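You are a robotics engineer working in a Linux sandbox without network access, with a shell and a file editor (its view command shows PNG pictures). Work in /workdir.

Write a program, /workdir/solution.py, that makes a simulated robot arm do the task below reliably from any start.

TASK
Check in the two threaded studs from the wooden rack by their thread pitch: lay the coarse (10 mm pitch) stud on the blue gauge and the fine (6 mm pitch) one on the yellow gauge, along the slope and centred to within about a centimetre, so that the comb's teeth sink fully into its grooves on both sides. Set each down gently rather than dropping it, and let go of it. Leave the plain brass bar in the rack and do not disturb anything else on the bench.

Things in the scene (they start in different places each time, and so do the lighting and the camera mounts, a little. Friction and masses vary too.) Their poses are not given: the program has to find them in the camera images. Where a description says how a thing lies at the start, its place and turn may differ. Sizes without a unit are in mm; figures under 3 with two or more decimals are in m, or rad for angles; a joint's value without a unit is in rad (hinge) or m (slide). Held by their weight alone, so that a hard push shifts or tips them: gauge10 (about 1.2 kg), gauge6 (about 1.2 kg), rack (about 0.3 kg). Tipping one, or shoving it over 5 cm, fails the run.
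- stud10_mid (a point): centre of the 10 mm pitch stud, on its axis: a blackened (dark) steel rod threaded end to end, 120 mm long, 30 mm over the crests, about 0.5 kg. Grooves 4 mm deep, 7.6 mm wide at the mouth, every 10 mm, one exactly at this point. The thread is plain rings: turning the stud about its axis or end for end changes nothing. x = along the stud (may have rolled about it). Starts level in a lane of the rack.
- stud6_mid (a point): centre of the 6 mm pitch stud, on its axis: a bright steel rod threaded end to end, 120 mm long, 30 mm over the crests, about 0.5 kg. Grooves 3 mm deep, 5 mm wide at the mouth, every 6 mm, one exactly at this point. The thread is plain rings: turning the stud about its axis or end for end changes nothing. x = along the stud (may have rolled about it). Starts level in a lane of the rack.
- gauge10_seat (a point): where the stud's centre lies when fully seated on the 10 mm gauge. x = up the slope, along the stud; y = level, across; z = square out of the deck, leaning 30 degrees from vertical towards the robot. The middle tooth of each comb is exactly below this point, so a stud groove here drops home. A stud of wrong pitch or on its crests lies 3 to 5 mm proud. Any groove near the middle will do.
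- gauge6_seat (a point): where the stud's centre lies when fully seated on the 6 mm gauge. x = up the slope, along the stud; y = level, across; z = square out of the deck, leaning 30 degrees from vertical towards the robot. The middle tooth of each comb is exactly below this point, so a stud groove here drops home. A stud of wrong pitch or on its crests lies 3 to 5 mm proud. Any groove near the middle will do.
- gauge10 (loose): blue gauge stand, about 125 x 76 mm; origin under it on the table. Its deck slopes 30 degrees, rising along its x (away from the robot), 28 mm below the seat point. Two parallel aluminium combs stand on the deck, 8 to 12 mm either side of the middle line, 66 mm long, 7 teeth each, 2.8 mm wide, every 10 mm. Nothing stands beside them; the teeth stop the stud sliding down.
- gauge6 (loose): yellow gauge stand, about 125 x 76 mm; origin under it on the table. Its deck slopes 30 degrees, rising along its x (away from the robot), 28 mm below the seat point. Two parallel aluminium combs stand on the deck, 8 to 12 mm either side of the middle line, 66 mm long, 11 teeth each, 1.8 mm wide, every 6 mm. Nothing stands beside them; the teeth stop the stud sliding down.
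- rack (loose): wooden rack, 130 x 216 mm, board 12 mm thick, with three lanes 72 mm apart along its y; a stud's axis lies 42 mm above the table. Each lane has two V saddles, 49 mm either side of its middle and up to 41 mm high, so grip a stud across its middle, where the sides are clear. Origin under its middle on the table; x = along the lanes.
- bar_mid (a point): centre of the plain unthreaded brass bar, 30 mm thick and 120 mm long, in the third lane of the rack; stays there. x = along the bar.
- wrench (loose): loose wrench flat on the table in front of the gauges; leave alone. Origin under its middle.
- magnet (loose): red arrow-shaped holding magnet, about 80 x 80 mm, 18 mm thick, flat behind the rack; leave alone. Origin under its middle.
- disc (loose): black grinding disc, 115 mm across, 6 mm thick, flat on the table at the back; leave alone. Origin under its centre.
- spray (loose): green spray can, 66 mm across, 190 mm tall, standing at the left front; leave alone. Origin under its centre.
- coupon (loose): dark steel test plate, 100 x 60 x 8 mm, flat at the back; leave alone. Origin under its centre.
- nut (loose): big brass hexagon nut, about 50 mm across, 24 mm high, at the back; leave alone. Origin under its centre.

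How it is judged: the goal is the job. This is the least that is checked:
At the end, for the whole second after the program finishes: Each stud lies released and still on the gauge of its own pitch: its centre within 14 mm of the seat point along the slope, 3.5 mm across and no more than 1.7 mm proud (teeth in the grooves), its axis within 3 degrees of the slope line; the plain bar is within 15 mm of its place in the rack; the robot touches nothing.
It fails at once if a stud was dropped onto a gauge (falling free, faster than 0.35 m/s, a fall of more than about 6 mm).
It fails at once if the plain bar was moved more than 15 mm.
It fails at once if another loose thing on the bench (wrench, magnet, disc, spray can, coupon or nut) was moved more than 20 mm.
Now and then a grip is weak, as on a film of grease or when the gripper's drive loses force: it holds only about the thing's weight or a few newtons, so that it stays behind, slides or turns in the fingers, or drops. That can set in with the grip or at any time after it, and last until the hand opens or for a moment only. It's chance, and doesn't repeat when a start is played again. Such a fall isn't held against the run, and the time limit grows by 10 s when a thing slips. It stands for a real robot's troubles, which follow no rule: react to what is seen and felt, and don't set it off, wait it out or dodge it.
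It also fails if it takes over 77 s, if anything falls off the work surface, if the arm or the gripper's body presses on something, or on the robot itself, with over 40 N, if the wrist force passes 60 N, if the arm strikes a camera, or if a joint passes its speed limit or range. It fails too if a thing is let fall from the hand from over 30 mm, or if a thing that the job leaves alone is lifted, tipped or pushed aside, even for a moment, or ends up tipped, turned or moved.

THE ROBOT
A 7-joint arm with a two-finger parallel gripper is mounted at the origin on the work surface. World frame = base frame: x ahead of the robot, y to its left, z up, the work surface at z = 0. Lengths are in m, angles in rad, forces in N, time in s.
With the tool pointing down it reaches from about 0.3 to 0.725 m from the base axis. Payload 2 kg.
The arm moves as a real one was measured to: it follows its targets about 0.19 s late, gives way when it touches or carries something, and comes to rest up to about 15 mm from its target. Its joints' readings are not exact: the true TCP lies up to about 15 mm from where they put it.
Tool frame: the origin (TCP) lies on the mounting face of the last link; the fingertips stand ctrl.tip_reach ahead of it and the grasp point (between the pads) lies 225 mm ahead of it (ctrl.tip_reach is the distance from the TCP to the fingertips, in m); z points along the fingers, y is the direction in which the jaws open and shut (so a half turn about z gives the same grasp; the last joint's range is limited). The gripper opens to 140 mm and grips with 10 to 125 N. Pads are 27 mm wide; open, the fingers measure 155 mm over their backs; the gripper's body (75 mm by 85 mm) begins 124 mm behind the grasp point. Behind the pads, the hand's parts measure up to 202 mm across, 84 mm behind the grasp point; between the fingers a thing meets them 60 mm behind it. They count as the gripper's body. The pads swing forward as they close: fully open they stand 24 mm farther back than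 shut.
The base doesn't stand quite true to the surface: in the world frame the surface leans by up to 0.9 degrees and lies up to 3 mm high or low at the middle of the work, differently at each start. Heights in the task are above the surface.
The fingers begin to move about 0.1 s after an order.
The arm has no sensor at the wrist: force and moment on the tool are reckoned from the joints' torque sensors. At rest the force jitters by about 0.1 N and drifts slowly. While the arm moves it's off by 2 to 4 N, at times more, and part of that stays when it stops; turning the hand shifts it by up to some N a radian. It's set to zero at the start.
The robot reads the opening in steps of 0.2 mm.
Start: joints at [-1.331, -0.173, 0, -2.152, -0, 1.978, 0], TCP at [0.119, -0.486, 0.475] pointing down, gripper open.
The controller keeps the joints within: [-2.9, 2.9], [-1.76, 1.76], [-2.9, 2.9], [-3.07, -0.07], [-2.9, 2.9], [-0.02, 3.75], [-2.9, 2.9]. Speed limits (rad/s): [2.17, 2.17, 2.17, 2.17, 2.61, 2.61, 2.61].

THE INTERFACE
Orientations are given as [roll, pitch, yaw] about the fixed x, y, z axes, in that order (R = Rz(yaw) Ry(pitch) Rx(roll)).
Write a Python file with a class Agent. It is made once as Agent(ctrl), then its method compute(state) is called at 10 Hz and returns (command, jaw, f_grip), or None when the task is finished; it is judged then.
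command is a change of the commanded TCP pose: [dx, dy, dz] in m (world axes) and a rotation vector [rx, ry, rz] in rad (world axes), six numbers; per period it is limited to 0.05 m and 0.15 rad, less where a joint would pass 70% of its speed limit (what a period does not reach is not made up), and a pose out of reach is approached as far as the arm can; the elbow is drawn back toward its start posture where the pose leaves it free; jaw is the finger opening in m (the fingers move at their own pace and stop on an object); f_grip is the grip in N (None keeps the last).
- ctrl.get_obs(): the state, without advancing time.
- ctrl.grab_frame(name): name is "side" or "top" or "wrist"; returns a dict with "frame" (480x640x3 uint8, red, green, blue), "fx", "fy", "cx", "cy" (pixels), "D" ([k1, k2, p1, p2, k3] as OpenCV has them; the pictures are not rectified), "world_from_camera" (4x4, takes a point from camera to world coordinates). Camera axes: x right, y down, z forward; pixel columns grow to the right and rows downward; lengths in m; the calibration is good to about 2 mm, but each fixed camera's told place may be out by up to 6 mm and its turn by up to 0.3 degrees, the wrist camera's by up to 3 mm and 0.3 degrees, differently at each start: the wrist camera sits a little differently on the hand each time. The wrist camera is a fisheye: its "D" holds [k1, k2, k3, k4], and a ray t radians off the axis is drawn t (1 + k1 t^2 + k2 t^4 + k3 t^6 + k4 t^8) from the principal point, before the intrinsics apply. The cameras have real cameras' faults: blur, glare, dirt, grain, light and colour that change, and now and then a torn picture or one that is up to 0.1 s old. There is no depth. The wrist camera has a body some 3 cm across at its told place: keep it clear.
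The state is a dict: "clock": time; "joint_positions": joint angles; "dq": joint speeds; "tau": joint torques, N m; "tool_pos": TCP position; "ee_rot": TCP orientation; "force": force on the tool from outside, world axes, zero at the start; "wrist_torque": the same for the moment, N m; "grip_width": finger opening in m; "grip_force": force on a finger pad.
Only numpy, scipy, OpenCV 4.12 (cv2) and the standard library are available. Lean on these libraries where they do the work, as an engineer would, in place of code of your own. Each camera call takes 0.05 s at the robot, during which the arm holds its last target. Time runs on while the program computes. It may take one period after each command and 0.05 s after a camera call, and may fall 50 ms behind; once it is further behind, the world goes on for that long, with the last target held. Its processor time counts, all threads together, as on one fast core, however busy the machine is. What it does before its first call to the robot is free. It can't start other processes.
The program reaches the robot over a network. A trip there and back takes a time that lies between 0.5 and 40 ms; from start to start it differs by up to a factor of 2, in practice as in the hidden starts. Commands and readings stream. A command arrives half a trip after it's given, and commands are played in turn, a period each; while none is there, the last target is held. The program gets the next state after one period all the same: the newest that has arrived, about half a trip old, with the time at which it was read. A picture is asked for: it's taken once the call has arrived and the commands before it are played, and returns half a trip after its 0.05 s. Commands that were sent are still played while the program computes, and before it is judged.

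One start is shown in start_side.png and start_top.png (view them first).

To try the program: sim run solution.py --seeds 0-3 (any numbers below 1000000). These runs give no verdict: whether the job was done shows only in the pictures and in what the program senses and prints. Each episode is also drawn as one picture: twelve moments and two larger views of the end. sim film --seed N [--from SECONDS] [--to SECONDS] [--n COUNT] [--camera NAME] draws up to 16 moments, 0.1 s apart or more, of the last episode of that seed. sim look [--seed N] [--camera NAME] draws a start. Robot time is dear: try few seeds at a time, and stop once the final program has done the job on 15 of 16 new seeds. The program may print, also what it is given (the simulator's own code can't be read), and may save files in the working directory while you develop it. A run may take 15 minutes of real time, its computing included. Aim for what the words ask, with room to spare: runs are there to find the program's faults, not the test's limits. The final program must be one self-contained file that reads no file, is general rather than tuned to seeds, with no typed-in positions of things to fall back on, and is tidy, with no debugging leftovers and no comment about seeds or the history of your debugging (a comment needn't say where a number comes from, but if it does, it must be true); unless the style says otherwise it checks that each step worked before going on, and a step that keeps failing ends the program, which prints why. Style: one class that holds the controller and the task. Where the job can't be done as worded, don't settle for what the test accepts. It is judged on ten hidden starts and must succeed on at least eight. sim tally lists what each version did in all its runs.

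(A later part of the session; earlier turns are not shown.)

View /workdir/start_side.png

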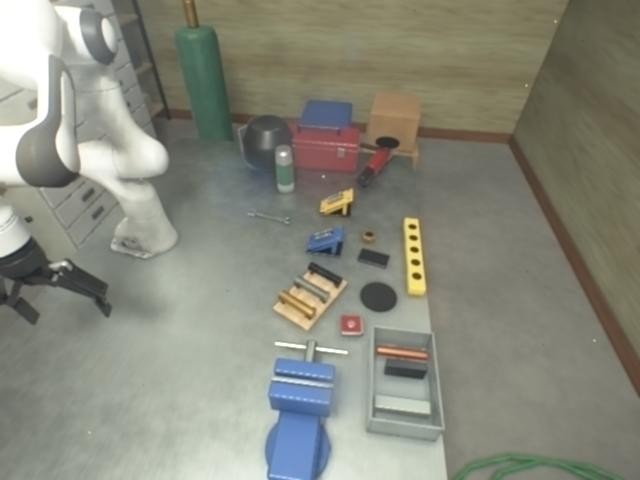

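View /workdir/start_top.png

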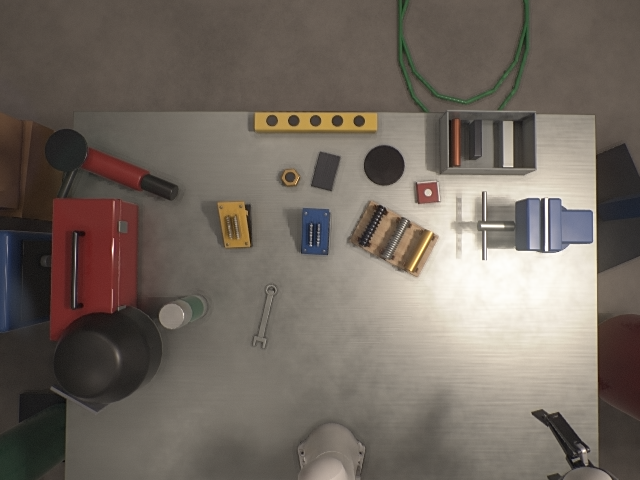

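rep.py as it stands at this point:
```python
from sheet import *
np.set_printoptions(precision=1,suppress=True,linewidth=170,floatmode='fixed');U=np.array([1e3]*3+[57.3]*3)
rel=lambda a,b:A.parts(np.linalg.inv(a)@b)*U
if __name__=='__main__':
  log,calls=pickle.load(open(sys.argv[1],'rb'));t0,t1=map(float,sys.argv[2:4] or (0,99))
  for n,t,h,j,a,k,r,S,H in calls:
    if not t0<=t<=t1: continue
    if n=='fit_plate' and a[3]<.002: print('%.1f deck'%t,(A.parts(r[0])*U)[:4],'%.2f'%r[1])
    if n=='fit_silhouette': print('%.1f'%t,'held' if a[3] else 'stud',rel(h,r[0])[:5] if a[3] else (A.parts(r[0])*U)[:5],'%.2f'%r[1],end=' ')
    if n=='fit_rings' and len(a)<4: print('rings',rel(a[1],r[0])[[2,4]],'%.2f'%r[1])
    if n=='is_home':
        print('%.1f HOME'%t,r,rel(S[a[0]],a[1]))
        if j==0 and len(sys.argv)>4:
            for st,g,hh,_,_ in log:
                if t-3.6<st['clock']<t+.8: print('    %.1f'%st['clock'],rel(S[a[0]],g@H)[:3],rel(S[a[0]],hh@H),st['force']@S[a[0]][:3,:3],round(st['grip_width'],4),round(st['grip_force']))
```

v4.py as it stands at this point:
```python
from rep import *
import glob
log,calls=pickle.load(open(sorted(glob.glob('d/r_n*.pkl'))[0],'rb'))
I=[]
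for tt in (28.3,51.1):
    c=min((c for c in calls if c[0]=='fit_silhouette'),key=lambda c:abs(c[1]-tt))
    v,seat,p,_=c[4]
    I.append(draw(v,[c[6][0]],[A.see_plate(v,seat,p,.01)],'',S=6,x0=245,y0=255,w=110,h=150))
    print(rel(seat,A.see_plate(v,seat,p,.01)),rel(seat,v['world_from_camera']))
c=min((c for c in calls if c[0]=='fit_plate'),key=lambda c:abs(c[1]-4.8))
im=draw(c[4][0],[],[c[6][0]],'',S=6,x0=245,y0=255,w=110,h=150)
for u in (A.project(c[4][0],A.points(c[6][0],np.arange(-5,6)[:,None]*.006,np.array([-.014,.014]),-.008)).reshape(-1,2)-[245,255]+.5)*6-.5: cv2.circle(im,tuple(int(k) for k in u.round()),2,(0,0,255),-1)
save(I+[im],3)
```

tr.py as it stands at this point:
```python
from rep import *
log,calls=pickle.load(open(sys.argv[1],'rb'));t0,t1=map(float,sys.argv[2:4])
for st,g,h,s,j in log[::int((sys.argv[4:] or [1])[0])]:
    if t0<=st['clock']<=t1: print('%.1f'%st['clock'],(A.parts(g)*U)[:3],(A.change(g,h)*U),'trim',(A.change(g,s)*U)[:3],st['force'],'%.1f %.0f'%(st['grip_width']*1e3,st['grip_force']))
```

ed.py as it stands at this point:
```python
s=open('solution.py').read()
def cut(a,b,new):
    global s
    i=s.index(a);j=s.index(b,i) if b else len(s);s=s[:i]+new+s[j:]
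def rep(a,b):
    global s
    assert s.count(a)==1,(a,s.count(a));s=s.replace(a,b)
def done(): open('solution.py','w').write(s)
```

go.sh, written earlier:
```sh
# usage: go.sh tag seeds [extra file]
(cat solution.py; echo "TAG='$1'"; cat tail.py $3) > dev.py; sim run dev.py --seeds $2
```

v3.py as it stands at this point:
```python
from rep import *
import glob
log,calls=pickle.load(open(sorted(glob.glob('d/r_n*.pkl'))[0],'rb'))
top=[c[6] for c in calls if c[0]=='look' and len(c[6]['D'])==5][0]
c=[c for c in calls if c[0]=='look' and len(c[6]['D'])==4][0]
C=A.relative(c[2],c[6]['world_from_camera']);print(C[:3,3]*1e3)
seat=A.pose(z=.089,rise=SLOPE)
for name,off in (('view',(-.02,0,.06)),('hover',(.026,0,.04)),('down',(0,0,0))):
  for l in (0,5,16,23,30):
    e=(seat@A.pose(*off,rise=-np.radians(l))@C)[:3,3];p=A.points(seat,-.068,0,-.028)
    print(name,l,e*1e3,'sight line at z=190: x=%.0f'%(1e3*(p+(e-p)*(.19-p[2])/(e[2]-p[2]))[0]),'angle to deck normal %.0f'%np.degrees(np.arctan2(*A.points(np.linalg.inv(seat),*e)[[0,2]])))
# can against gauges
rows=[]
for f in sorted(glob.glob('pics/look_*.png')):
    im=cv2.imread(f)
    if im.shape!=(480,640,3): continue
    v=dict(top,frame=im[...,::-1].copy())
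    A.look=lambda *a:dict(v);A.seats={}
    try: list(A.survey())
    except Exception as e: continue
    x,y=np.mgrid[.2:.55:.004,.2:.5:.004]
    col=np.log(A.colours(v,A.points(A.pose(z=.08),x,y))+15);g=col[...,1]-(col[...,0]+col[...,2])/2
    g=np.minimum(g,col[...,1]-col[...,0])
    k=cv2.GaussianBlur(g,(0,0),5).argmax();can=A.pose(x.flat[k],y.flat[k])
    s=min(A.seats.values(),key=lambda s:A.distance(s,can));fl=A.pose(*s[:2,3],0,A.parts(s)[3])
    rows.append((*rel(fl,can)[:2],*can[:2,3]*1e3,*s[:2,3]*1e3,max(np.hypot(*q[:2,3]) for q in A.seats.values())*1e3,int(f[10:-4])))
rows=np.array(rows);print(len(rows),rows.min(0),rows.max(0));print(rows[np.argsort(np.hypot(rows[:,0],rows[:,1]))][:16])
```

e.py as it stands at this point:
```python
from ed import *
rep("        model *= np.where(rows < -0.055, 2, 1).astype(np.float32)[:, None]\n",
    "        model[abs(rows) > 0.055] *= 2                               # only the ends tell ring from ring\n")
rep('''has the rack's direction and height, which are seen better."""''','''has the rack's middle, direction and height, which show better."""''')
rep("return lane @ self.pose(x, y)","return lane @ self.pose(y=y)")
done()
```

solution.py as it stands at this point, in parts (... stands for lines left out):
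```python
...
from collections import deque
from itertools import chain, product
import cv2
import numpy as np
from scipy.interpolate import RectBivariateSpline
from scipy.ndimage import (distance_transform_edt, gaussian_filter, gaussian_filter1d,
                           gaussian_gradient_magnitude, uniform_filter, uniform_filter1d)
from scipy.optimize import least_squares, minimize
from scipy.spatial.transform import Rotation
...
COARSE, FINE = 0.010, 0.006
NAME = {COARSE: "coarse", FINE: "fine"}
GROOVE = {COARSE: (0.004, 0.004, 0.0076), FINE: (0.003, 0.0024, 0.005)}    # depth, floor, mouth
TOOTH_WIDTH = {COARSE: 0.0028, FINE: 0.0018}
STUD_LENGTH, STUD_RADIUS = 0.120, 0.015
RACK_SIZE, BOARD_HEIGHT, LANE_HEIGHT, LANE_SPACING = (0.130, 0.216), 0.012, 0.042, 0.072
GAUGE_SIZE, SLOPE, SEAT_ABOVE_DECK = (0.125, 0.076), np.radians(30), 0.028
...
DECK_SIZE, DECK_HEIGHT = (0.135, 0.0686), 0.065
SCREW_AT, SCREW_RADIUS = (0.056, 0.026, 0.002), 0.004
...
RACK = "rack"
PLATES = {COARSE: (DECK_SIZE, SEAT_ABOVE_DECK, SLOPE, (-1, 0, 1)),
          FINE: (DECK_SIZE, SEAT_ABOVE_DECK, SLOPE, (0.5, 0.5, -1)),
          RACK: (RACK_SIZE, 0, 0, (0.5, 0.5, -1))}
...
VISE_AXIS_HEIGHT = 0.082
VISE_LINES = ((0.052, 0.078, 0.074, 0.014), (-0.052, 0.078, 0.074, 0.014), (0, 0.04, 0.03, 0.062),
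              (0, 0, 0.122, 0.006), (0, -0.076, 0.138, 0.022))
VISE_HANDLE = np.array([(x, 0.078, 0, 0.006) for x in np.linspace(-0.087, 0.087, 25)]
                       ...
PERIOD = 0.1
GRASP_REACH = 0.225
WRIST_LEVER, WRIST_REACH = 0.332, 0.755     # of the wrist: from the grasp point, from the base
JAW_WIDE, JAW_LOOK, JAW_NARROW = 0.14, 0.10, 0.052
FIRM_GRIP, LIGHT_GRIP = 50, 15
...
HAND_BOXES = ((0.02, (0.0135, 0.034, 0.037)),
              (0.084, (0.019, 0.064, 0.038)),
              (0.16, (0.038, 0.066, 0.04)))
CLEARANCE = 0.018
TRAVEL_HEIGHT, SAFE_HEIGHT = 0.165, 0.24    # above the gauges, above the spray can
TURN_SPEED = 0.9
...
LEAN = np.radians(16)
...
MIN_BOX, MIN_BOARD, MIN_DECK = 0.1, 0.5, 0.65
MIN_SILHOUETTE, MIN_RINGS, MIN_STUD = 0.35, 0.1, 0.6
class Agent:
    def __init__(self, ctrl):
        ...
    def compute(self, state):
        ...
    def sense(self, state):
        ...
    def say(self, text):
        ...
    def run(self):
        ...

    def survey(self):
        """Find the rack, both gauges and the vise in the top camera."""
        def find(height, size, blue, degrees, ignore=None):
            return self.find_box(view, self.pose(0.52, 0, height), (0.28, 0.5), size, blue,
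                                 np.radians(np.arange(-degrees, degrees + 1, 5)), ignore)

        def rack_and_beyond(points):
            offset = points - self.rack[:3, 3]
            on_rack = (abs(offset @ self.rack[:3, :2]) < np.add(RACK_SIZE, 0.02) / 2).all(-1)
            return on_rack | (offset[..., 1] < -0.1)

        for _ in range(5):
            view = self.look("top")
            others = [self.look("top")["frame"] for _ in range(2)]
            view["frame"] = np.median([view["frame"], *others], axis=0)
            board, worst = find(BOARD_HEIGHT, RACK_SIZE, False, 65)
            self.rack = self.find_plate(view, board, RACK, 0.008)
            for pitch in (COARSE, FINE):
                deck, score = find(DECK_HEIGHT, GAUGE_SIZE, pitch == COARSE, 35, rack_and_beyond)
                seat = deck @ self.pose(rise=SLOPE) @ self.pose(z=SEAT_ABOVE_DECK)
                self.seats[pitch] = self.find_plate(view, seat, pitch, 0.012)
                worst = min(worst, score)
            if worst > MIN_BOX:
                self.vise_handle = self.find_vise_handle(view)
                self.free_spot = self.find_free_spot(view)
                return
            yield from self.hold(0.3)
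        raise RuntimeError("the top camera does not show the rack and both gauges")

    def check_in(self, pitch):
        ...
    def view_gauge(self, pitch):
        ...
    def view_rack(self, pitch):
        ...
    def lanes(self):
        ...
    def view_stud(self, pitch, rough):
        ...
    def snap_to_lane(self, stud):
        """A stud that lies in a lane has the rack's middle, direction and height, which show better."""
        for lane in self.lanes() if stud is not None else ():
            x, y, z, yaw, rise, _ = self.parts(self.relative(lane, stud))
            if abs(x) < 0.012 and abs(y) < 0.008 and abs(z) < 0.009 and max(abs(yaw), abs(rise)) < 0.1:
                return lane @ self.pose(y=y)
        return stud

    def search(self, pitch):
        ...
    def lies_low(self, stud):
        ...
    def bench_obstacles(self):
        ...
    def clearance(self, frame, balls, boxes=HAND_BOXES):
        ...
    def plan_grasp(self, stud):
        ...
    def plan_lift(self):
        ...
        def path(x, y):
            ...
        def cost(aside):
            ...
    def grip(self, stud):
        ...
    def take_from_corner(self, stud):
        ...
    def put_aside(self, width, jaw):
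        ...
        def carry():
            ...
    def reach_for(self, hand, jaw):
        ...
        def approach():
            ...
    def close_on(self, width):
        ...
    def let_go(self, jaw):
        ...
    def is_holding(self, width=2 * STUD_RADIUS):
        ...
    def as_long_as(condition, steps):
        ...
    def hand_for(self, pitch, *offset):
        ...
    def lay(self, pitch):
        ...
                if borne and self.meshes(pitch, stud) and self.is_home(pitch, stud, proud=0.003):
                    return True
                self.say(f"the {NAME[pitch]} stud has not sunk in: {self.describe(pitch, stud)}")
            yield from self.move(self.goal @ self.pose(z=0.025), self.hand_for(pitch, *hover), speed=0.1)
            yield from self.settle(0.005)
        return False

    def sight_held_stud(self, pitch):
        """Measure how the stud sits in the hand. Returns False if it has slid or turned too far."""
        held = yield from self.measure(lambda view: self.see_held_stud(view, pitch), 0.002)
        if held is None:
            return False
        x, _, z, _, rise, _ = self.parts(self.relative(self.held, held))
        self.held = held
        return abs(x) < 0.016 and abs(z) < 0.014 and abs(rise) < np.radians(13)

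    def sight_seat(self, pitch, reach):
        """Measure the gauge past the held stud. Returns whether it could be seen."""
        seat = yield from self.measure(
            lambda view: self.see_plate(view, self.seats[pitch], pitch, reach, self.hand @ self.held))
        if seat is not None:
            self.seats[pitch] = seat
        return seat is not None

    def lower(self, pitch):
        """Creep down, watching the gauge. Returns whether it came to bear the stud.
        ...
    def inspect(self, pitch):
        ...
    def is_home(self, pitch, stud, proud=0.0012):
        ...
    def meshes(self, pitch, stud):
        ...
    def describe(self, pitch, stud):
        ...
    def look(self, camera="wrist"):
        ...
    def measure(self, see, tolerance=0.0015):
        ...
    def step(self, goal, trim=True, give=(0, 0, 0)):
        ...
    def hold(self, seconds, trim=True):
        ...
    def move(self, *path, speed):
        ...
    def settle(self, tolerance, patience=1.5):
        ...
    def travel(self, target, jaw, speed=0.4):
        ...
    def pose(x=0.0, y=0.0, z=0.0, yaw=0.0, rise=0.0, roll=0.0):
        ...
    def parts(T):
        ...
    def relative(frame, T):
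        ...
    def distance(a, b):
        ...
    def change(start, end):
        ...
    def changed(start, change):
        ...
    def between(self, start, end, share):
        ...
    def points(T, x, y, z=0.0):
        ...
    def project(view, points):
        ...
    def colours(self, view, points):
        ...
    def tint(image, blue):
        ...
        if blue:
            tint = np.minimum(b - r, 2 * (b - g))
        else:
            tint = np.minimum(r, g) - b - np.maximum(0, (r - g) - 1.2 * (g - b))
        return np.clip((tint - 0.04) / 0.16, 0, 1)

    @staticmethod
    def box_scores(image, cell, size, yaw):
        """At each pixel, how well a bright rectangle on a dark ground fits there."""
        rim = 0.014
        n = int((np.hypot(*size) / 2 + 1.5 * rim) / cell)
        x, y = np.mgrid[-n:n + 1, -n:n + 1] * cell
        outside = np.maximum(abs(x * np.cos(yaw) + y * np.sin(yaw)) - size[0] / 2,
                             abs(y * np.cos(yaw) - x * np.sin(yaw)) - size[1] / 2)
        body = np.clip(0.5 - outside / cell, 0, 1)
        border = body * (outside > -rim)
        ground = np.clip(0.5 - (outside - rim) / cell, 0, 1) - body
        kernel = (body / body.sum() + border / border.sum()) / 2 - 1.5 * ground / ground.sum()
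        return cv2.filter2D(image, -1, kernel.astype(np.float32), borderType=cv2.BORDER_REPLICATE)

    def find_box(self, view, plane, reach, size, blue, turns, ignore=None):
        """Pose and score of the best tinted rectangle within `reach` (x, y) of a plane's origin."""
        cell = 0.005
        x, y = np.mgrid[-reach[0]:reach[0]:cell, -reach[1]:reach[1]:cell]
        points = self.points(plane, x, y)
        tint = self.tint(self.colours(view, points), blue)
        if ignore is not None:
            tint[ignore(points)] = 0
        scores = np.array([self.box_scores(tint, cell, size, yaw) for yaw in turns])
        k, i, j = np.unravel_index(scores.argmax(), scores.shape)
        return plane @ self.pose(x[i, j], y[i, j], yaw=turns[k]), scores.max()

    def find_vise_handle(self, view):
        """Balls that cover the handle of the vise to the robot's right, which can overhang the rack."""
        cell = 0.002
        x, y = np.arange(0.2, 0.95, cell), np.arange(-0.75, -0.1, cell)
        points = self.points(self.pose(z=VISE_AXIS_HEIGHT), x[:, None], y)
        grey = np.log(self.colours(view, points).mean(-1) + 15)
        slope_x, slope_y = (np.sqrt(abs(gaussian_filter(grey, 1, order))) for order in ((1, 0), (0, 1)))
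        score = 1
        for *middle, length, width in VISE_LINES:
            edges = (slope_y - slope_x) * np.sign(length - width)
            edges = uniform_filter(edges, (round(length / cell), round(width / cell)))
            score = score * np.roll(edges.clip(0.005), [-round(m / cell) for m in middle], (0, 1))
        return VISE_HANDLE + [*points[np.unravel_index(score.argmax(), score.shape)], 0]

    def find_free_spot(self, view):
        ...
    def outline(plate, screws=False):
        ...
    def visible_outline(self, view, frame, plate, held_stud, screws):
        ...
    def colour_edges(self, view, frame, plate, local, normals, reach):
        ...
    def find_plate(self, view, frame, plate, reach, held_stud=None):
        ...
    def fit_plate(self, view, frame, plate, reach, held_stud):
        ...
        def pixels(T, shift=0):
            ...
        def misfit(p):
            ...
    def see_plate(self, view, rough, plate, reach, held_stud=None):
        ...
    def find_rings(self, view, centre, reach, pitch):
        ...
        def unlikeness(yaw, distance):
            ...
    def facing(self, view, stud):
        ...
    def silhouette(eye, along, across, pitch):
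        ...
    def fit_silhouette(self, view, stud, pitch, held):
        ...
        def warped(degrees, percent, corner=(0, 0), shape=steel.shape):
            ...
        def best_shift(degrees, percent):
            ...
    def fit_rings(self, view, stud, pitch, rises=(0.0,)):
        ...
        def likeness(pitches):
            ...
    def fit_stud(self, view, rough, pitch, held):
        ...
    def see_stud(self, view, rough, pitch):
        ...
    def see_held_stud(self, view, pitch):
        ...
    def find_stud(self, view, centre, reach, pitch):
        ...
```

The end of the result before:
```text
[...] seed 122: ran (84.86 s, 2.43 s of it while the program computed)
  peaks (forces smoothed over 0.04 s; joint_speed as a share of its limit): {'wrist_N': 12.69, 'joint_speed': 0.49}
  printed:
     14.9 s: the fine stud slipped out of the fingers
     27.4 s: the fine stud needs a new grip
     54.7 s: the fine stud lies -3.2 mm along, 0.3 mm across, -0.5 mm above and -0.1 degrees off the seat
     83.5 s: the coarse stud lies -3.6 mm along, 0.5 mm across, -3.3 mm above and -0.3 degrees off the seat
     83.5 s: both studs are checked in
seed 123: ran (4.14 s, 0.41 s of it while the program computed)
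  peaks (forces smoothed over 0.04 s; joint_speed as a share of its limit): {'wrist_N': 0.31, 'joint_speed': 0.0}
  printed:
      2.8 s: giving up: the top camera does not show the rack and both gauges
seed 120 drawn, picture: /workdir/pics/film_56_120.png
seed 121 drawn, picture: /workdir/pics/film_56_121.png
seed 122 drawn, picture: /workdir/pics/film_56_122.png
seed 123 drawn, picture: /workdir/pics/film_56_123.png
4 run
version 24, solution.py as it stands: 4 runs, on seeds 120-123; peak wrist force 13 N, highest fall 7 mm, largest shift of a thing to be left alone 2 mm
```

```bash
cd /workdir && sim look --seed 123 --camera top; sim film --seed 122 --from 13 --to 43 --n 16 --camera wrist
```

View /workdir/pics/look_83.png

View /workdir/pics/part_4_122.png

```text
picture: /workdir/pics/look_83.png
picture: /workdir/pics/part_4_122.png
```

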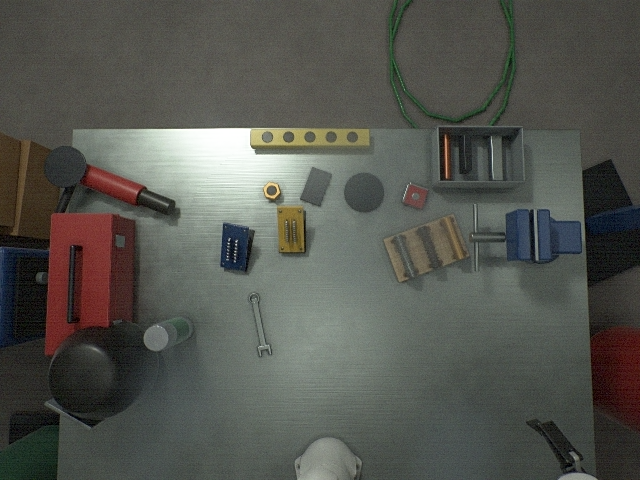

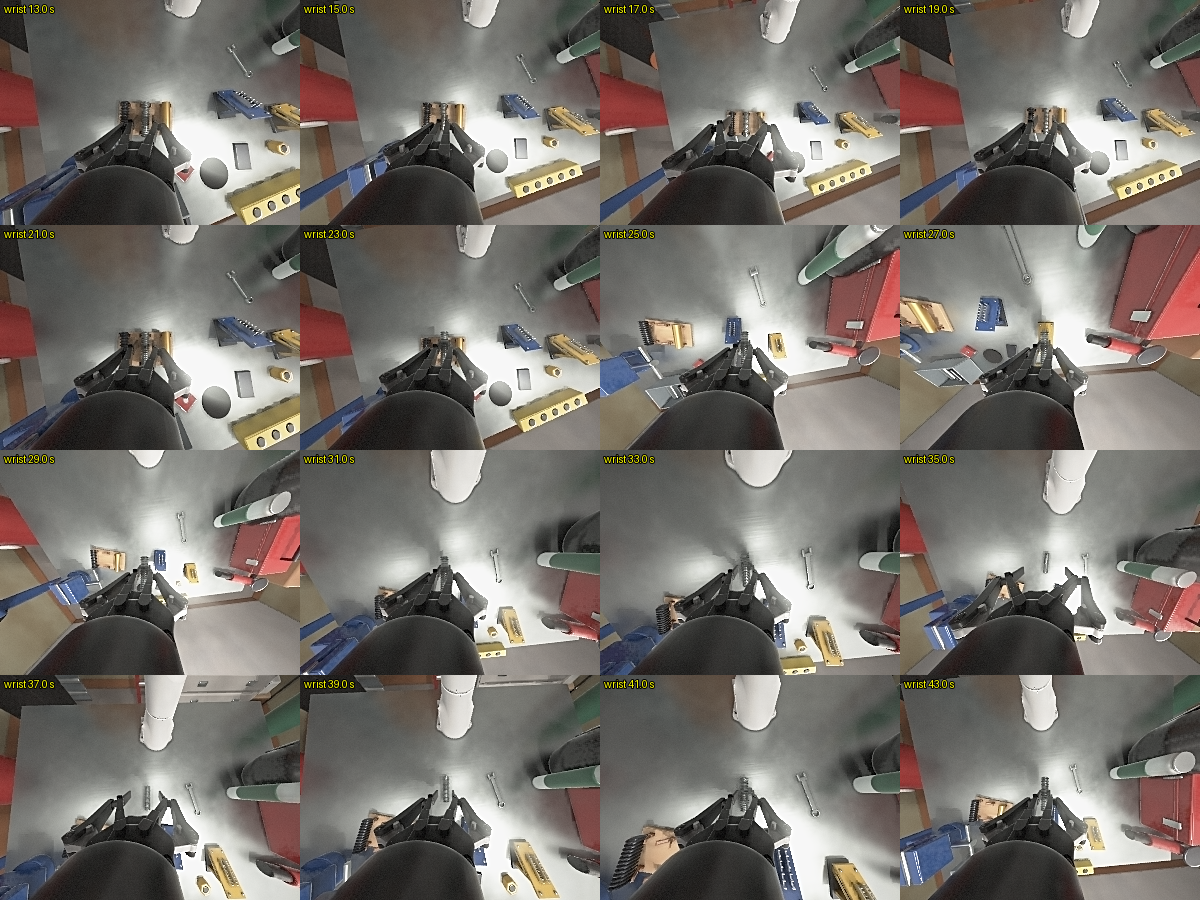

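```bash
cd /workdir && rm d/r_n*; bash go.sh p 122,123; for f in d/r_p*.pkl; do python3 rep.py $f 27 42; done; sim film --seed 122 --from 29 --to 36 --n 4 --camera wrist
```

```text
seed 122: ran (56.73 s, 1.1 s of it while the program computed)
  peaks (forces smoothed over 0.04 s; joint_speed as a share of its limit): {'wrist_N': 5.6, 'joint_speed': 0.48}
  printed:
     27.4 s: the fine stud lies -3.1 mm along, 0.1 mm across, -2.5 mm above and -0.1 degrees off the seat
     55.4 s: the coarse stud lies -3.4 mm along, 0.6 mm across, -2.7 mm above and -0.4 degrees off the seat
     55.4 s: both studs are checked in
    d/r_p_1799226965767516.pkl
seed 123: ran (4.09 s, 0.36 s of it while the program computed)
  peaks (forces smoothed over 0.04 s; joint_speed as a share of its limit): {'wrist_N': 0.32, 'joint_speed': 0.0}
  printed:
      2.8 s: giving up: the top camera does not show the rack and both gauges
    d/r_p_1799226965766176.pkl
seed 122 drawn, picture: /workdir/pics/film_58_122.png
seed 123 drawn, picture: /workdir/pics/film_58_123.png
2 run
27.1 stud [665.6 223.2  82.8  -6.6  30.0] 0.57 rings [-4.9  0.0] 0.63
27.4 HOME True [-3.1  0.1 -2.5 -0.1  0.0 -0.1]
29.8 deck [539.0   3.0  84.1 -10.4] 0.87
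29.9 deck [539.3   2.8  83.5 -10.3] 0.90
rings [-8.8 -0.0] 0.06
rings [-37.7  -0.0] -0.04
32.2 stud [ 484.8 -425.8   51.4  -18.3   -0.0] 0.44 rings [-8.7 -0.0] 0.07
rings [-27.6  -0.0] 0.04
rings [-37.7  -0.0] -0.07
32.2 stud [ 640.2 -333.8   23.9  -38.5   -0.0] 0.11 rings [ 4.1 -0.0] 0.06
rings [-37.7  -0.0] 0.04
rings [ 3.8 -0.0] 0.02
32.2 stud [ 405.4 -286.6    6.8  -55.1   -0.0] 0.16 32.2 stud [ 404.8 -291.9  -42.2  -54.0  -33.0] 0.23 rings [-43.1  -0.0] 0.01
rings [-1.3 -0.0] 0.07
rings [-37.8  -0.0] 0.07
33.9 stud [ 444.0 -421.5   35.2  -17.4   -0.0] 0.31 33.9 stud [ 472.7 -429.1   37.6  -24.0  -15.0] 0.26 rings [15.9 -0.0] 0.08
rings [ 1.3 -0.0] 0.02
rings [-37.8  -0.0] 0.02
rings [-37.8  -0.0] -0.12
rings [-27.8  -0.0] -0.03
rings [-2.5 -0.0] 0.46
rings [-37.7  -0.0] 0.04
36.2 stud [ 484.5 -428.0   46.7  -18.1   -0.0] 0.44 rings [ 2.5 -0.0] 0.52
36.2 deck [ 506.6 -360.1   16.7  -17.9] 0.82
36.5 deck [ 506.7 -360.1   16.5  -17.9] 0.83
38.0 stud [ 482.9 -427.8   46.3  -18.0   -0.0] 0.50 rings [ 0.0 -0.0] 0.51
38.2 stud [ 482.9 -427.9   46.3  -17.7   -0.0] 0.50 rings [ 0.0 -0.0] 0.47
picture: /workdir/pics/part_5_122.png
```

```bash
cd /workdir && cat > v4.py <<'EOF'
from rep import *
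log,calls=pickle.load(open('d/r_p_1799226965767516.pkl','rb'))
I=[]
for tt in (32.2,33.9,36.2,38.0):
    c=min((c for c in calls if c[0]=='fit_silhouette'),key=lambda c:abs(c[1]-tt))
    v,seat,p,_=c[4]
    I.append(draw(v,[c[6][0]],[],'',S=3,x0=170,y0=245,w=150,h=160))
log,calls=pickle.load(open('d/r_p_1799226965766176.pkl','rb'))
v=calls[0][6]
x,y=np.mgrid[-.28:.28:.005,-.5:.5:.005]
im=A.colours(v,A.points(A.pose(.52,0,.012),x,y));t=A.tint(im,False)
print(A.find_box(v,A.pose(.52,0,.012),(.28,.5),RACK_SIZE,False,np.radians(np.arange(-65,66,5))))
J=cv2.resize(np.hstack([im[...,::-1],np.dstack([t*255]*3)]).astype(np.uint8),(1800,504))
cv2.imwrite('m.png',np.vstack([np.hstack(I),J]))
EOF
python3 v4.py
```

View /workdir/m.png

```text
(array([[ 0.7,  0.7,  0.0,  0.7],
       [-0.7,  0.7,  0.0,  0.1],
       [ 0.0,  0.0,  1.0,  0.0],
       [ 0.0,  0.0,  0.0,  1.0]]), np.float32(0.32753688))
```

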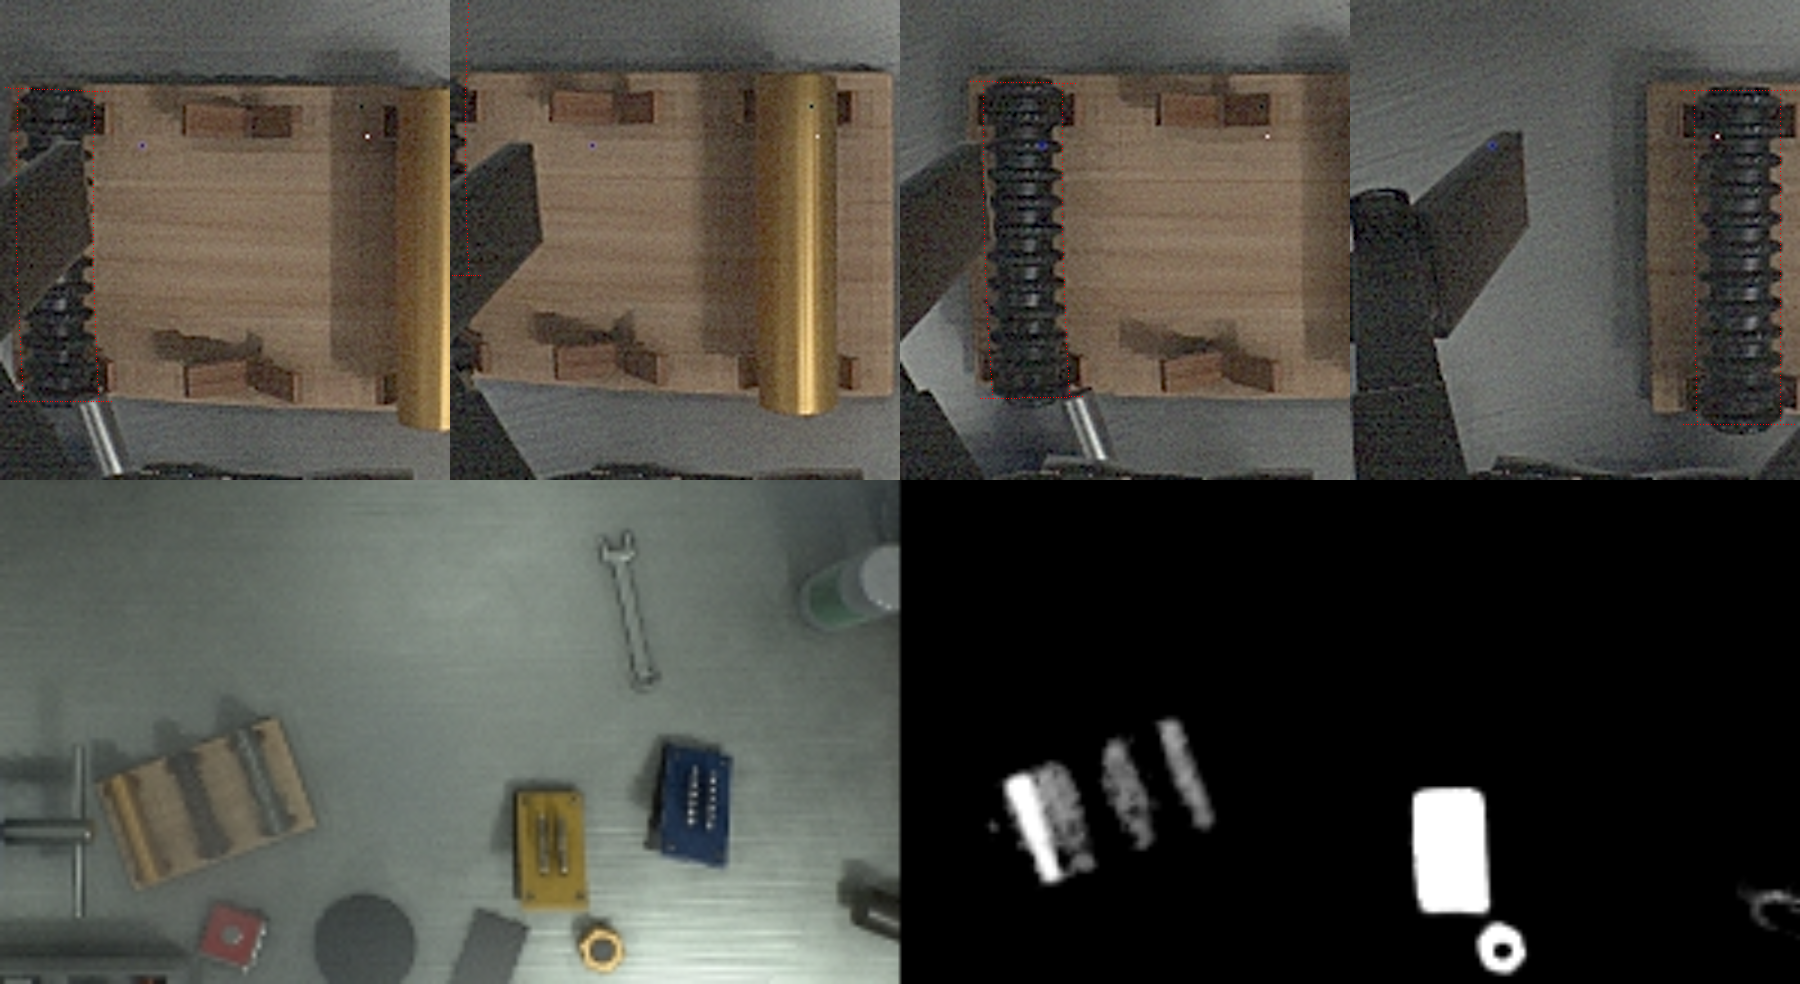

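```bash
cd /workdir && python3 rep.py d/r_p_1799226965767516.pkl 5 14; python3 tr.py d/r_p_1799226965767516.pkl 7 12 8;  python3 tr.py d/r_p_1799226965767516.pkl 31.5 36.5 8; cat > v6.py <<'EOF'
from rep import *
log,calls=pickle.load(open('d/r_p_1799226965767516.pkl','rb'))
it=iter([c[6] for c in calls[:3]]*5);A.look=lambda *a:dict(next(it));A.seats={}
list(A.survey());print(A.parts(A.rack)*U)
v=calls[0][6]
x,y=np.mgrid[-.28:.28:.005,-.5:.5:.005]
im=A.colours(v,A.points(A.pose(.52,0,.012),x,y));t=A.tint(im,False)
b,s=A.find_box(v,A.pose(.52,0,.012),(.28,.5),RACK_SIZE,False,np.radians(np.arange(-65,66,5)));print(A.parts(b)*U,s)
cv2.imwrite('m.png',cv2.resize(np.hstack([im[...,::-1],np.dstack([t*255]*3)]).astype(np.uint8),(1800,504)))
EOF
python3 v6.py
```

View /workdir/m.png

```text
rings [ 6.4 -0.0] 0.52
rings [38.3 -0.0] -0.51
7.8 stud [ 505.4 -359.1   47.0  -19.9   -0.0] 0.34 rings [ 3.8 -0.0] 0.54
7.8 deck [ 524.2 -304.6   19.4  -18.3] 0.66
8.2 deck [ 523.9 -306.7   18.8  -18.2] 0.57
8.3 deck [ 524.6 -303.5   20.6  -18.2] 0.70
9.5 stud [ 505.1 -358.9   28.6  -19.5   -0.0] 0.29 rings [16.1 -0.0] 0.51
9.6 stud [ 506.0 -357.8   47.3  -17.8   -0.0] 0.30 rings [-3.8 -0.0] 0.54
9.8 stud [ 505.6 -357.9   26.3  -15.0   -0.0] 0.29 rings [18.8 -0.0] 0.56
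7.6 [ 476.8 -299.9  142.0] [ 1.6  5.9  2.6  1.1 -0.3 -0.6] trim [ 1.5 -2.0  5.0] [0.1 2.1 0.1] 139.9 0
8.8 [ 473.8 -339.0  145.0] [ 1.9 35.4 -0.3  0.2 -0.2  1.6] trim [ 1.2 -3.0  4.4] [ 0.5  3.0 -0.4] 119.8 0
9.6 [ 473.2 -346.8  145.5] [ 2.4  1.1  1.7 -0.6 -1.5 -0.1] trim [ 1.3 -2.8  3.9] [-0.9  2.3 -1.0] 100.0 0
10.6 [ 516.2 -360.9  115.8] [-14.9   8.5  14.5  -0.8  -1.6  -1.1] trim [ 1.3 -2.8  3.9] [-0.9  2.7  0.4] 51.9 0
11.4 [ 511.3 -359.4   98.0] [ 5.5 -1.0 19.0 -0.5 -0.8 -0.1] trim [-0.5 -3.6  4.6] [-1.4  3.1  0.4] 51.9 0
32.1 [ 495.9 -294.6  150.0] [-1.5 -1.6 -2.7 -0.6  0.2  0.8] trim [ 2.9 -1.7  3.2] [-1.7  1.5  0.6] 139.9 0
33.4 [ 505.3 -266.2  150.0] [ 6.1 -1.2 -0.5  0.3 -0.8  1.0] trim [ 2.9 -1.7  3.2] [-0.7  1.0  0.3] 139.9 0
34.4 [ 491.4 -308.4  150.0] [13.4 36.5 -0.4 -0.1 -0.3 -0.2] trim [-2.2 -0.8  3.7] [-0.4  3.3  0.9] 139.9 0
35.2 [ 486.5 -323.1  150.0] [-5.2  5.2  2.5 -0.1 -0.6 -0.9] trim [ 0.4 -2.8  2.6] [-0.3  1.9  1.0] 139.9 0
36.0 [ 486.5 -323.1  150.0] [ 3.6 -2.6 -2.5 -0.5 -0.6 -0.1] trim [ 1.2 -5.5  1.5] [-1.2  3.4  0.6] 139.9 0
[ 505.3 -309.1   12.0  -17.7   -0.0    0.0]
[ 505.0 -310.0   12.0  -20.0   -0.0    0.0] 0.48973203
```

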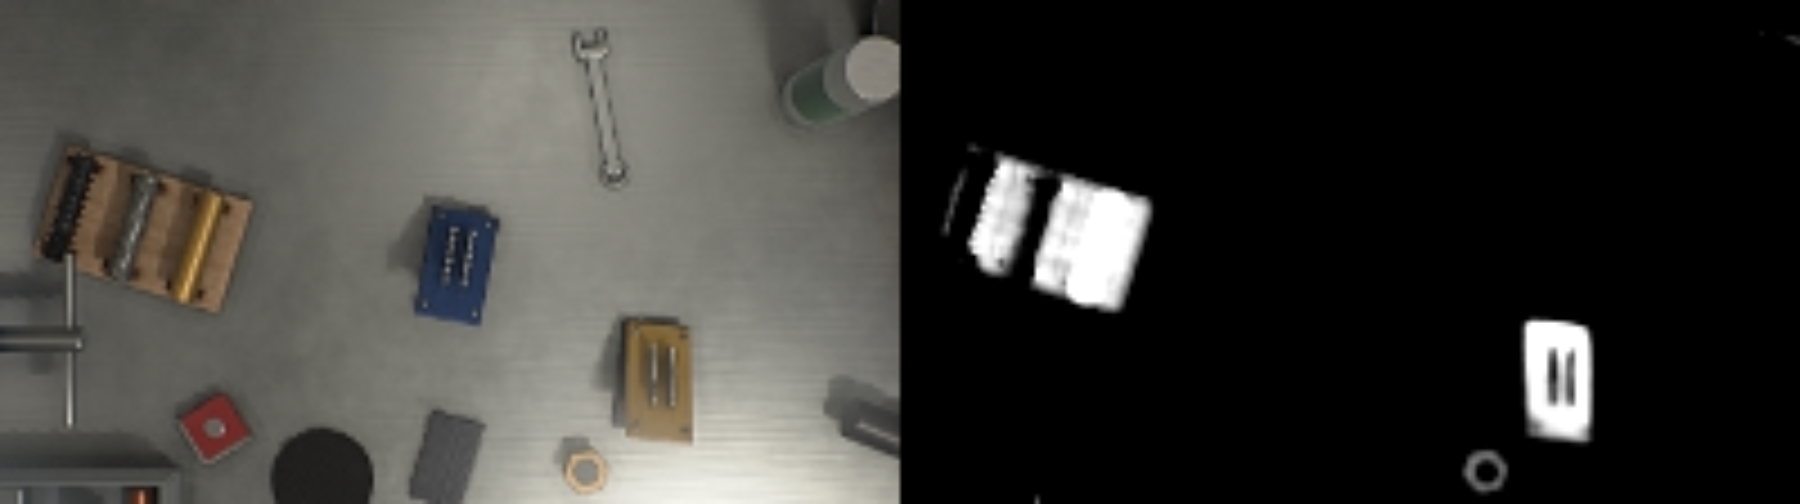

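```bash
cd /workdir && cp solution.py old.py; cat > e.py <<'EOF'
from ed import *
cut('    def box_scores(','    def find_vise_handle','''    def box_scores(image, cell, size, yaw):
        """At each pixel, how well a bright rectangle on a dark ground fits there."""
        rim = 0.014
        n = int((np.hypot(*size) / 2 + 1.5 * rim) / cell)
        x, y = np.mgrid[-n:n + 1, -n:n + 1] * cell
        x, y = abs(x * np.cos(yaw) + y * np.sin(yaw)), abs(y * np.cos(yaw) - x * np.sin(yaw))
        outside = np.maximum(x - size[0] / 2, y - size[1] / 2)
        body = np.clip(0.5 - outside / cell, 0, 1)
        ground = np.clip(0.5 - (outside - rim) / cell, 0, 1) - body
        if size == RACK_SIZE:                                       # rods hide the board in its lanes
            body *= np.minimum(y, abs(y - LANE_SPACING)) > 1.4 * STUD_RADIUS
        border = body * (outside > -rim)
        kernel = (body / body.sum() + border / border.sum()) / 2 - 1.5 * ground / ground.sum()
        return cv2.filter2D(image, -1, kernel.astype(np.float32), borderType=cv2.BORDER_REPLICATE)

    def find_box(self, view, plane, reach, size, blue, turns, ignore):
        """Pose and score of the best tinted rectangle within `reach` (x, y) of a plane's origin."""
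        cell = 0.005
        x, y = np.mgrid[-reach[0]:reach[0]:cell, -reach[1]:reach[1]:cell]
        points = self.points(plane, x, y)
        tint = self.tint(self.colours(view, points), blue)
        tint[ignore(points)] = 0
        scores = np.array([self.box_scores(tint, cell, size, yaw) for yaw in turns])
        k, i, j = np.unravel_index(scores.argmax(), scores.shape)
        return plane @ self.pose(x[i, j], y[i, j], yaw=turns[k]), scores.max()

''')
rep("degrees, ignore=None):","degrees, ignore):")
rep("(0.28, 0.5), size","(0.28, 0.55), size")
rep('''        def rack_and_beyond(points):
''','''        def left_half(points):
            return points[..., 1] > 0

        def rack_and_beyond(points):
''')
rep("RACK_SIZE, False, 65)","RACK_SIZE, False, 65, left_half)")
rep("board, RACK, 0.008)","board, RACK, 0.016)")
done()
EOF
python3 e.py; sim look --seed 122 --camera top; cat > v6.py <<'EOF'
from rep import *
import glob,old
O=old.Agent.__new__(old.Agent)
log,calls=pickle.load(open('d/r_p_1799226965766176.pkl','rb'));top=calls[0][6];pickle.dump(top,open('top.pkl','wb'))
I=[];P=[]
fb=Agent.find_box;sc=[]
def f2(s,*a): r=fb(s,*a);sc.append(r[1]);return r
Agent.find_box=f2
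for f in sorted(glob.glob('pics/look_*.png'),key=lambda n:int(n[10:-4])):
    im=cv2.imread(f);v=dict(top,frame=im[...,::-1].copy());n=f[10:-4]
    if n in '78' and len(n)==1: continue
    for B in (A,O):
        B.look=lambda *a:dict(v);B.seats={};B.hold=lambda *a:[]
        try: list(B.survey())
        except RuntimeError as e: print(n,B is A,e)
    d=A.distance(A.rack,O.rack);P.append([*(A.parts(A.rack)*U)[[0,1,3]],*np.multiply(100,sc[-3:])])
    if d>.004: print(n,'differs %.0f'%(d*1e3))
    x,y=np.mgrid[-.1:.1:.002,-.17:.17:.002]
    c=A.colours(v,A.points(A.rack,x,y))[...,::-1].astype(np.uint8).copy()
    cv2.rectangle(c,(30,17),(140,83),(0,255,0));cv2.putText(c,n,(2,12),0,.45,(0,255,255));I.append(c)
save(I,10);print(np.min(P,0),np.max(P,0),np.percentile(P,5,0))
EOF
python3 v6.py
```

View /workdir/m.png

```text
picture: /workdir/pics/look_84.png
3 differs 38
35 differs 34
72 differs 39
83 False the top camera does not show the rack and both gauges
83 differs 416
84 differs 35
[ 383.6 -351.5  -46.1   29.7   24.2   35.7] [684.8 -65.2  36.1  79.0  86.8  85.5] [ 421.2 -322.5  -36.9   49.4   64.7   53.3]
```

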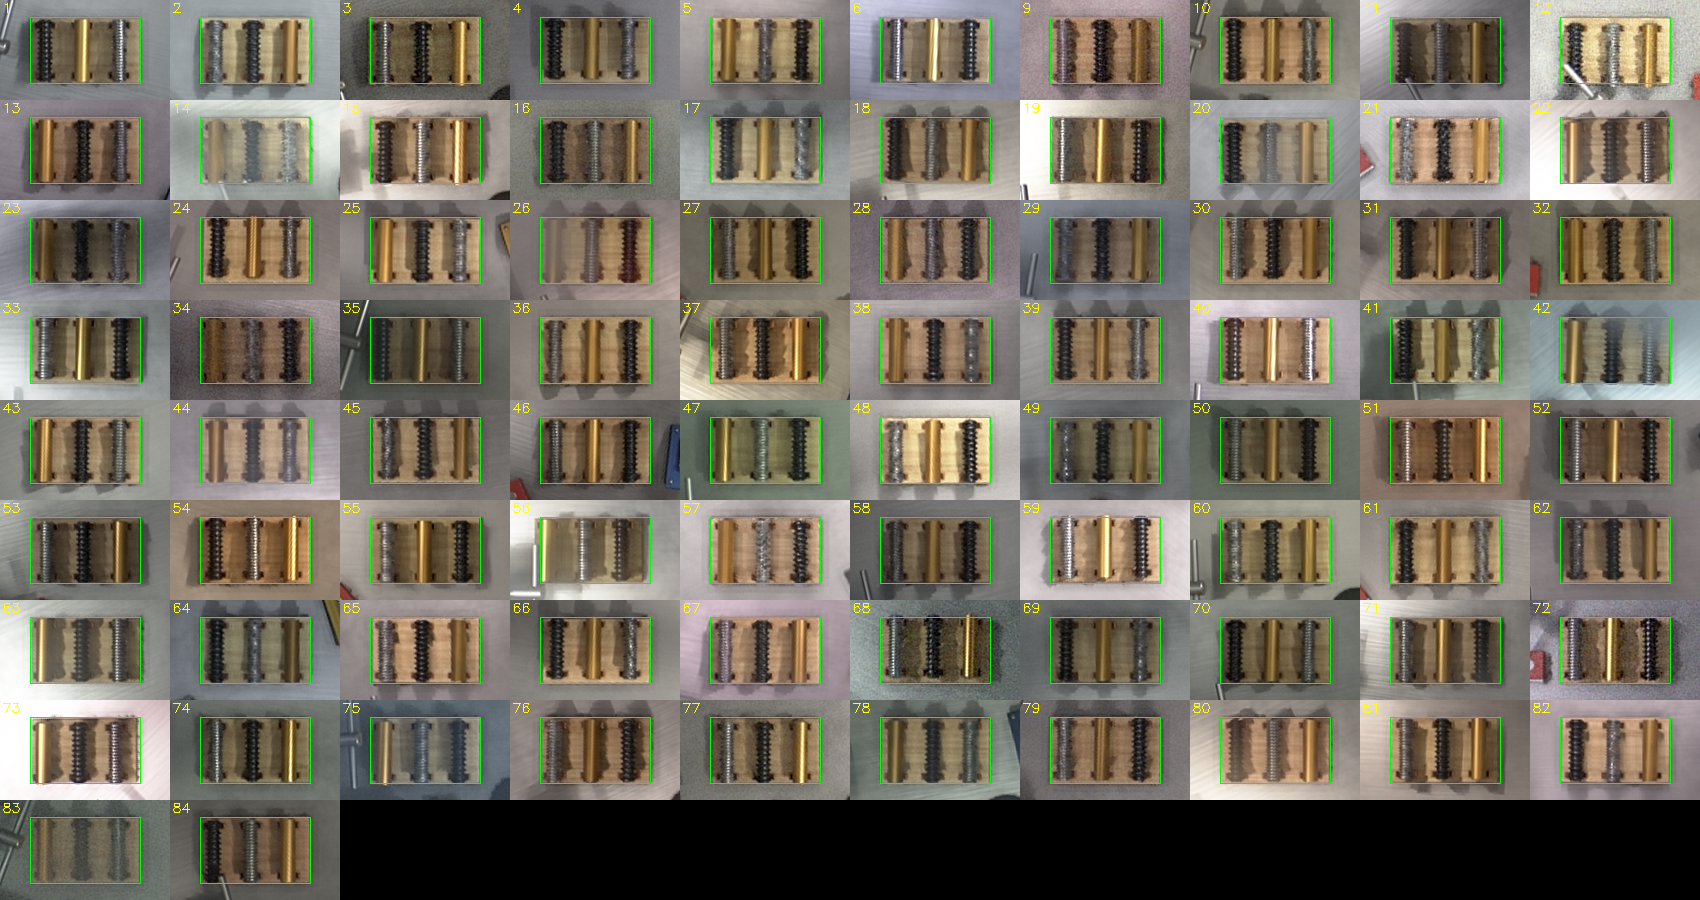

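```bash
cd /workdir && cat > e.py <<'EOF'
from ed import *
rep('''        def left_half(points):
            return points[..., 1] > 0
''','''        def left_side(points):
            return points[..., 1] > 0.08
''')
rep("65, left_half)","65, left_side)")
cut('    def sight_held_stud(','    def sight_seat(','''    def sight_held_stud(self, pitch):
        """Measure how the stud sits in the hand. Returns False if it has slid or turned too far."""
        expected = self.held
        for _ in range(3):                                          # each fit reaches only a few rings
            held = yield from self.measure(lambda view: self.see_held_stud(view, pitch), 0.002)
            if held is None:
                return False
            moved, self.held = self.distance(self.held, held), held
            if moved < 0.009:
                x, _, z, _, rise, _ = self.parts(self.relative(expected, held))
                return -0.016 < x < 0.027 and abs(z) < 0.014 and abs(rise) < np.radians(13)
        return False

''')
rep("return lane @ self.pose(y=y)","return lane @ self.pose(x if abs(x) > 0.008 else 0, y)   # less may be a miscounted ring")
rep("has the rack's middle, direction and height, which show better","has the rack's direction and height, which are seen better")
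rep("if abs(x) < 0.012 and abs(y) < 0.008","if abs(x) < 0.016 and abs(y) < 0.008")
done()
EOF
python3 e.py; python3 v6.py; cat > off.py <<'EOF'
_B=Agent
class Agent(_B):
    def grip(s,stud):
        return (yield from super().grip(stud@s.pose(-.019)))
EOF
bash go.sh q 123 off.py; bash go.sh q 122; sim tally | tail -3; for f in d/r_q*.pkl; do python3 rep.py $f | grep -e held -e HOME; done
```

```text
3 differs 38
35 differs 34
72 differs 39
83 False the top camera does not show the rack and both gauges
83 differs 416
84 differs 35
[ 383.6 -351.5  -46.1   29.7   24.2   35.7] [684.8 -65.2  36.1  80.6  86.8  85.5] [ 421.2 -322.5  -36.9   49.4   64.7   53.3]
seed 123: ran (67.77 s, 0.64 s of it while the program computed)
  peaks (forces smoothed over 0.04 s; joint_speed as a share of its limit): {'wrist_N': 7.23, 'joint_speed': 0.48}
  printed:
     26.6 s: the coarse stud lies -3.2 mm along, -0.5 mm across, -2.8 mm above and 0.1 degrees off the seat
     41.5 s: the fine stud needs a new grip
     66.5 s: the fine stud lies -3.4 mm along, -0.1 mm across, -2.2 mm above and 0.3 degrees off the seat
     66.5 s: both studs are checked in
    d/r_q_1799227521626496.pkl
seed 123 drawn, picture: /workdir/pics/film_59_123.png
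1 run
seed 122: ran (59.71 s, 0.68 s of it while the program computed)
  peaks (forces smoothed over 0.04 s; joint_speed as a share of its limit): {'wrist_N': 6.55, 'joint_speed': 0.54}
  printed:
     14.7 s: the fine stud slipped out of the fingers
     33.0 s: the fine stud lies -3.2 mm along, -0.0 mm across, -0.9 mm above and -0.2 degrees off the seat
     58.4 s: the coarse stud lies -3.5 mm along, 0.4 mm across, -2.8 mm above and 0.1 degrees off the seat
     58.4 s: both studs are checked in
    d/r_q_1799227828478256.pkl
seed 122 drawn, picture: /workdir/pics/film_60_122.png
1 run
version 26, dev.py: 1 runs, on seeds 123; peak wrist force 7 N, highest fall 3 mm, largest shift of a thing to be left alone 5 mm
version 27, dev.py: 1 runs, on seeds 122; peak wrist force 6 N, highest fall 0 mm, largest shift of a thing to be left alone 1 mm
The program as it stands hasn't run.
17.2 held [16.4 -0.9  3.4 -0.0 16.2] 0.68 rings [ 4.3 -0.0] 0.46
17.4 held [16.4 -0.8  3.5 -0.0 16.2] 0.67 rings [ 4.3 -0.0] 0.45
17.5 held [15.6 -0.4  6.8 -0.0 16.2] 0.73 rings [ 0.9 -0.0] 0.43
17.7 held [15.6 -0.4  7.0  0.0 16.2] 0.72 rings [0.0 0.0] 0.43
23.1 HOME True [ 0.5 -1.2 -1.0  0.3  0.1 -0.1]
26.6 HOME True [-3.2 -0.5 -2.8  0.1  0.0  0.1]
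40.9 held [ 5.7  1.0 12.6 -0.0 16.1] 0.31 rings [-9.9 -0.0] 0.41
41.0 held [ 5.2  1.2 14.5 -0.0 16.1] 0.32 rings [-11.4  -0.0] 0.40
41.2 held [ 4.6  1.6 16.0 -0.0 16.1] 0.34 rings [-13.7   0.0] 0.38
41.4 held [ 4.7  1.5 15.3 -0.0 16.1] 0.33 rings [-13.0  -0.0] 0.38
57.2 held [17.2 -0.2 -3.0 -0.0 16.1] 0.49 rings [-2.7 -0.0] 0.37
57.4 held [17.4 -0.3 -3.5  0.0 16.1] 0.47 rings [-1.8 -0.0] 0.37
57.5 held [16.7 -0.0 -1.2 -0.0 16.1] 0.53 rings [-4.4 -0.0] 0.36
57.7 held [16.5  0.0 -0.8  0.0 16.1] 0.53 rings [-5.3 -0.0] 0.36
63.0 HOME True [-0.3 -0.6  0.4 -0.3 -0.1 -0.3]
66.5 HOME True [-3.4 -0.1 -2.2  0.3  0.0  0.2]
24.5 held [ 6.1  0.8  3.5 -0.0 16.1] 0.68 rings [ 0.0 -0.0] 0.39
24.7 held [ 6.0  0.8  4.2  0.0 16.1] 0.72 rings [-0.9 -0.0] 0.36
29.7 HOME True [-0.5  0.2  0.4  0.2 -0.2  0.1]
33.0 HOME True [-3.2 -0.0 -0.9 -0.2  0.0 -0.1]
49.7 held [ 5.0  0.4  2.5  0.0 16.1] 0.65 rings [ 2.6 -0.0] 0.30
49.9 held [ 4.8  0.5  2.9 -0.0 16.1] 0.65 rings [ 3.4 -0.0] 0.28
55.0 HOME True [ 0.1 -0.0 -1.4  0.2  0.0  0.0]
58.4 HOME True [-3.5  0.4 -2.8  0.1  0.0  0.0]
```

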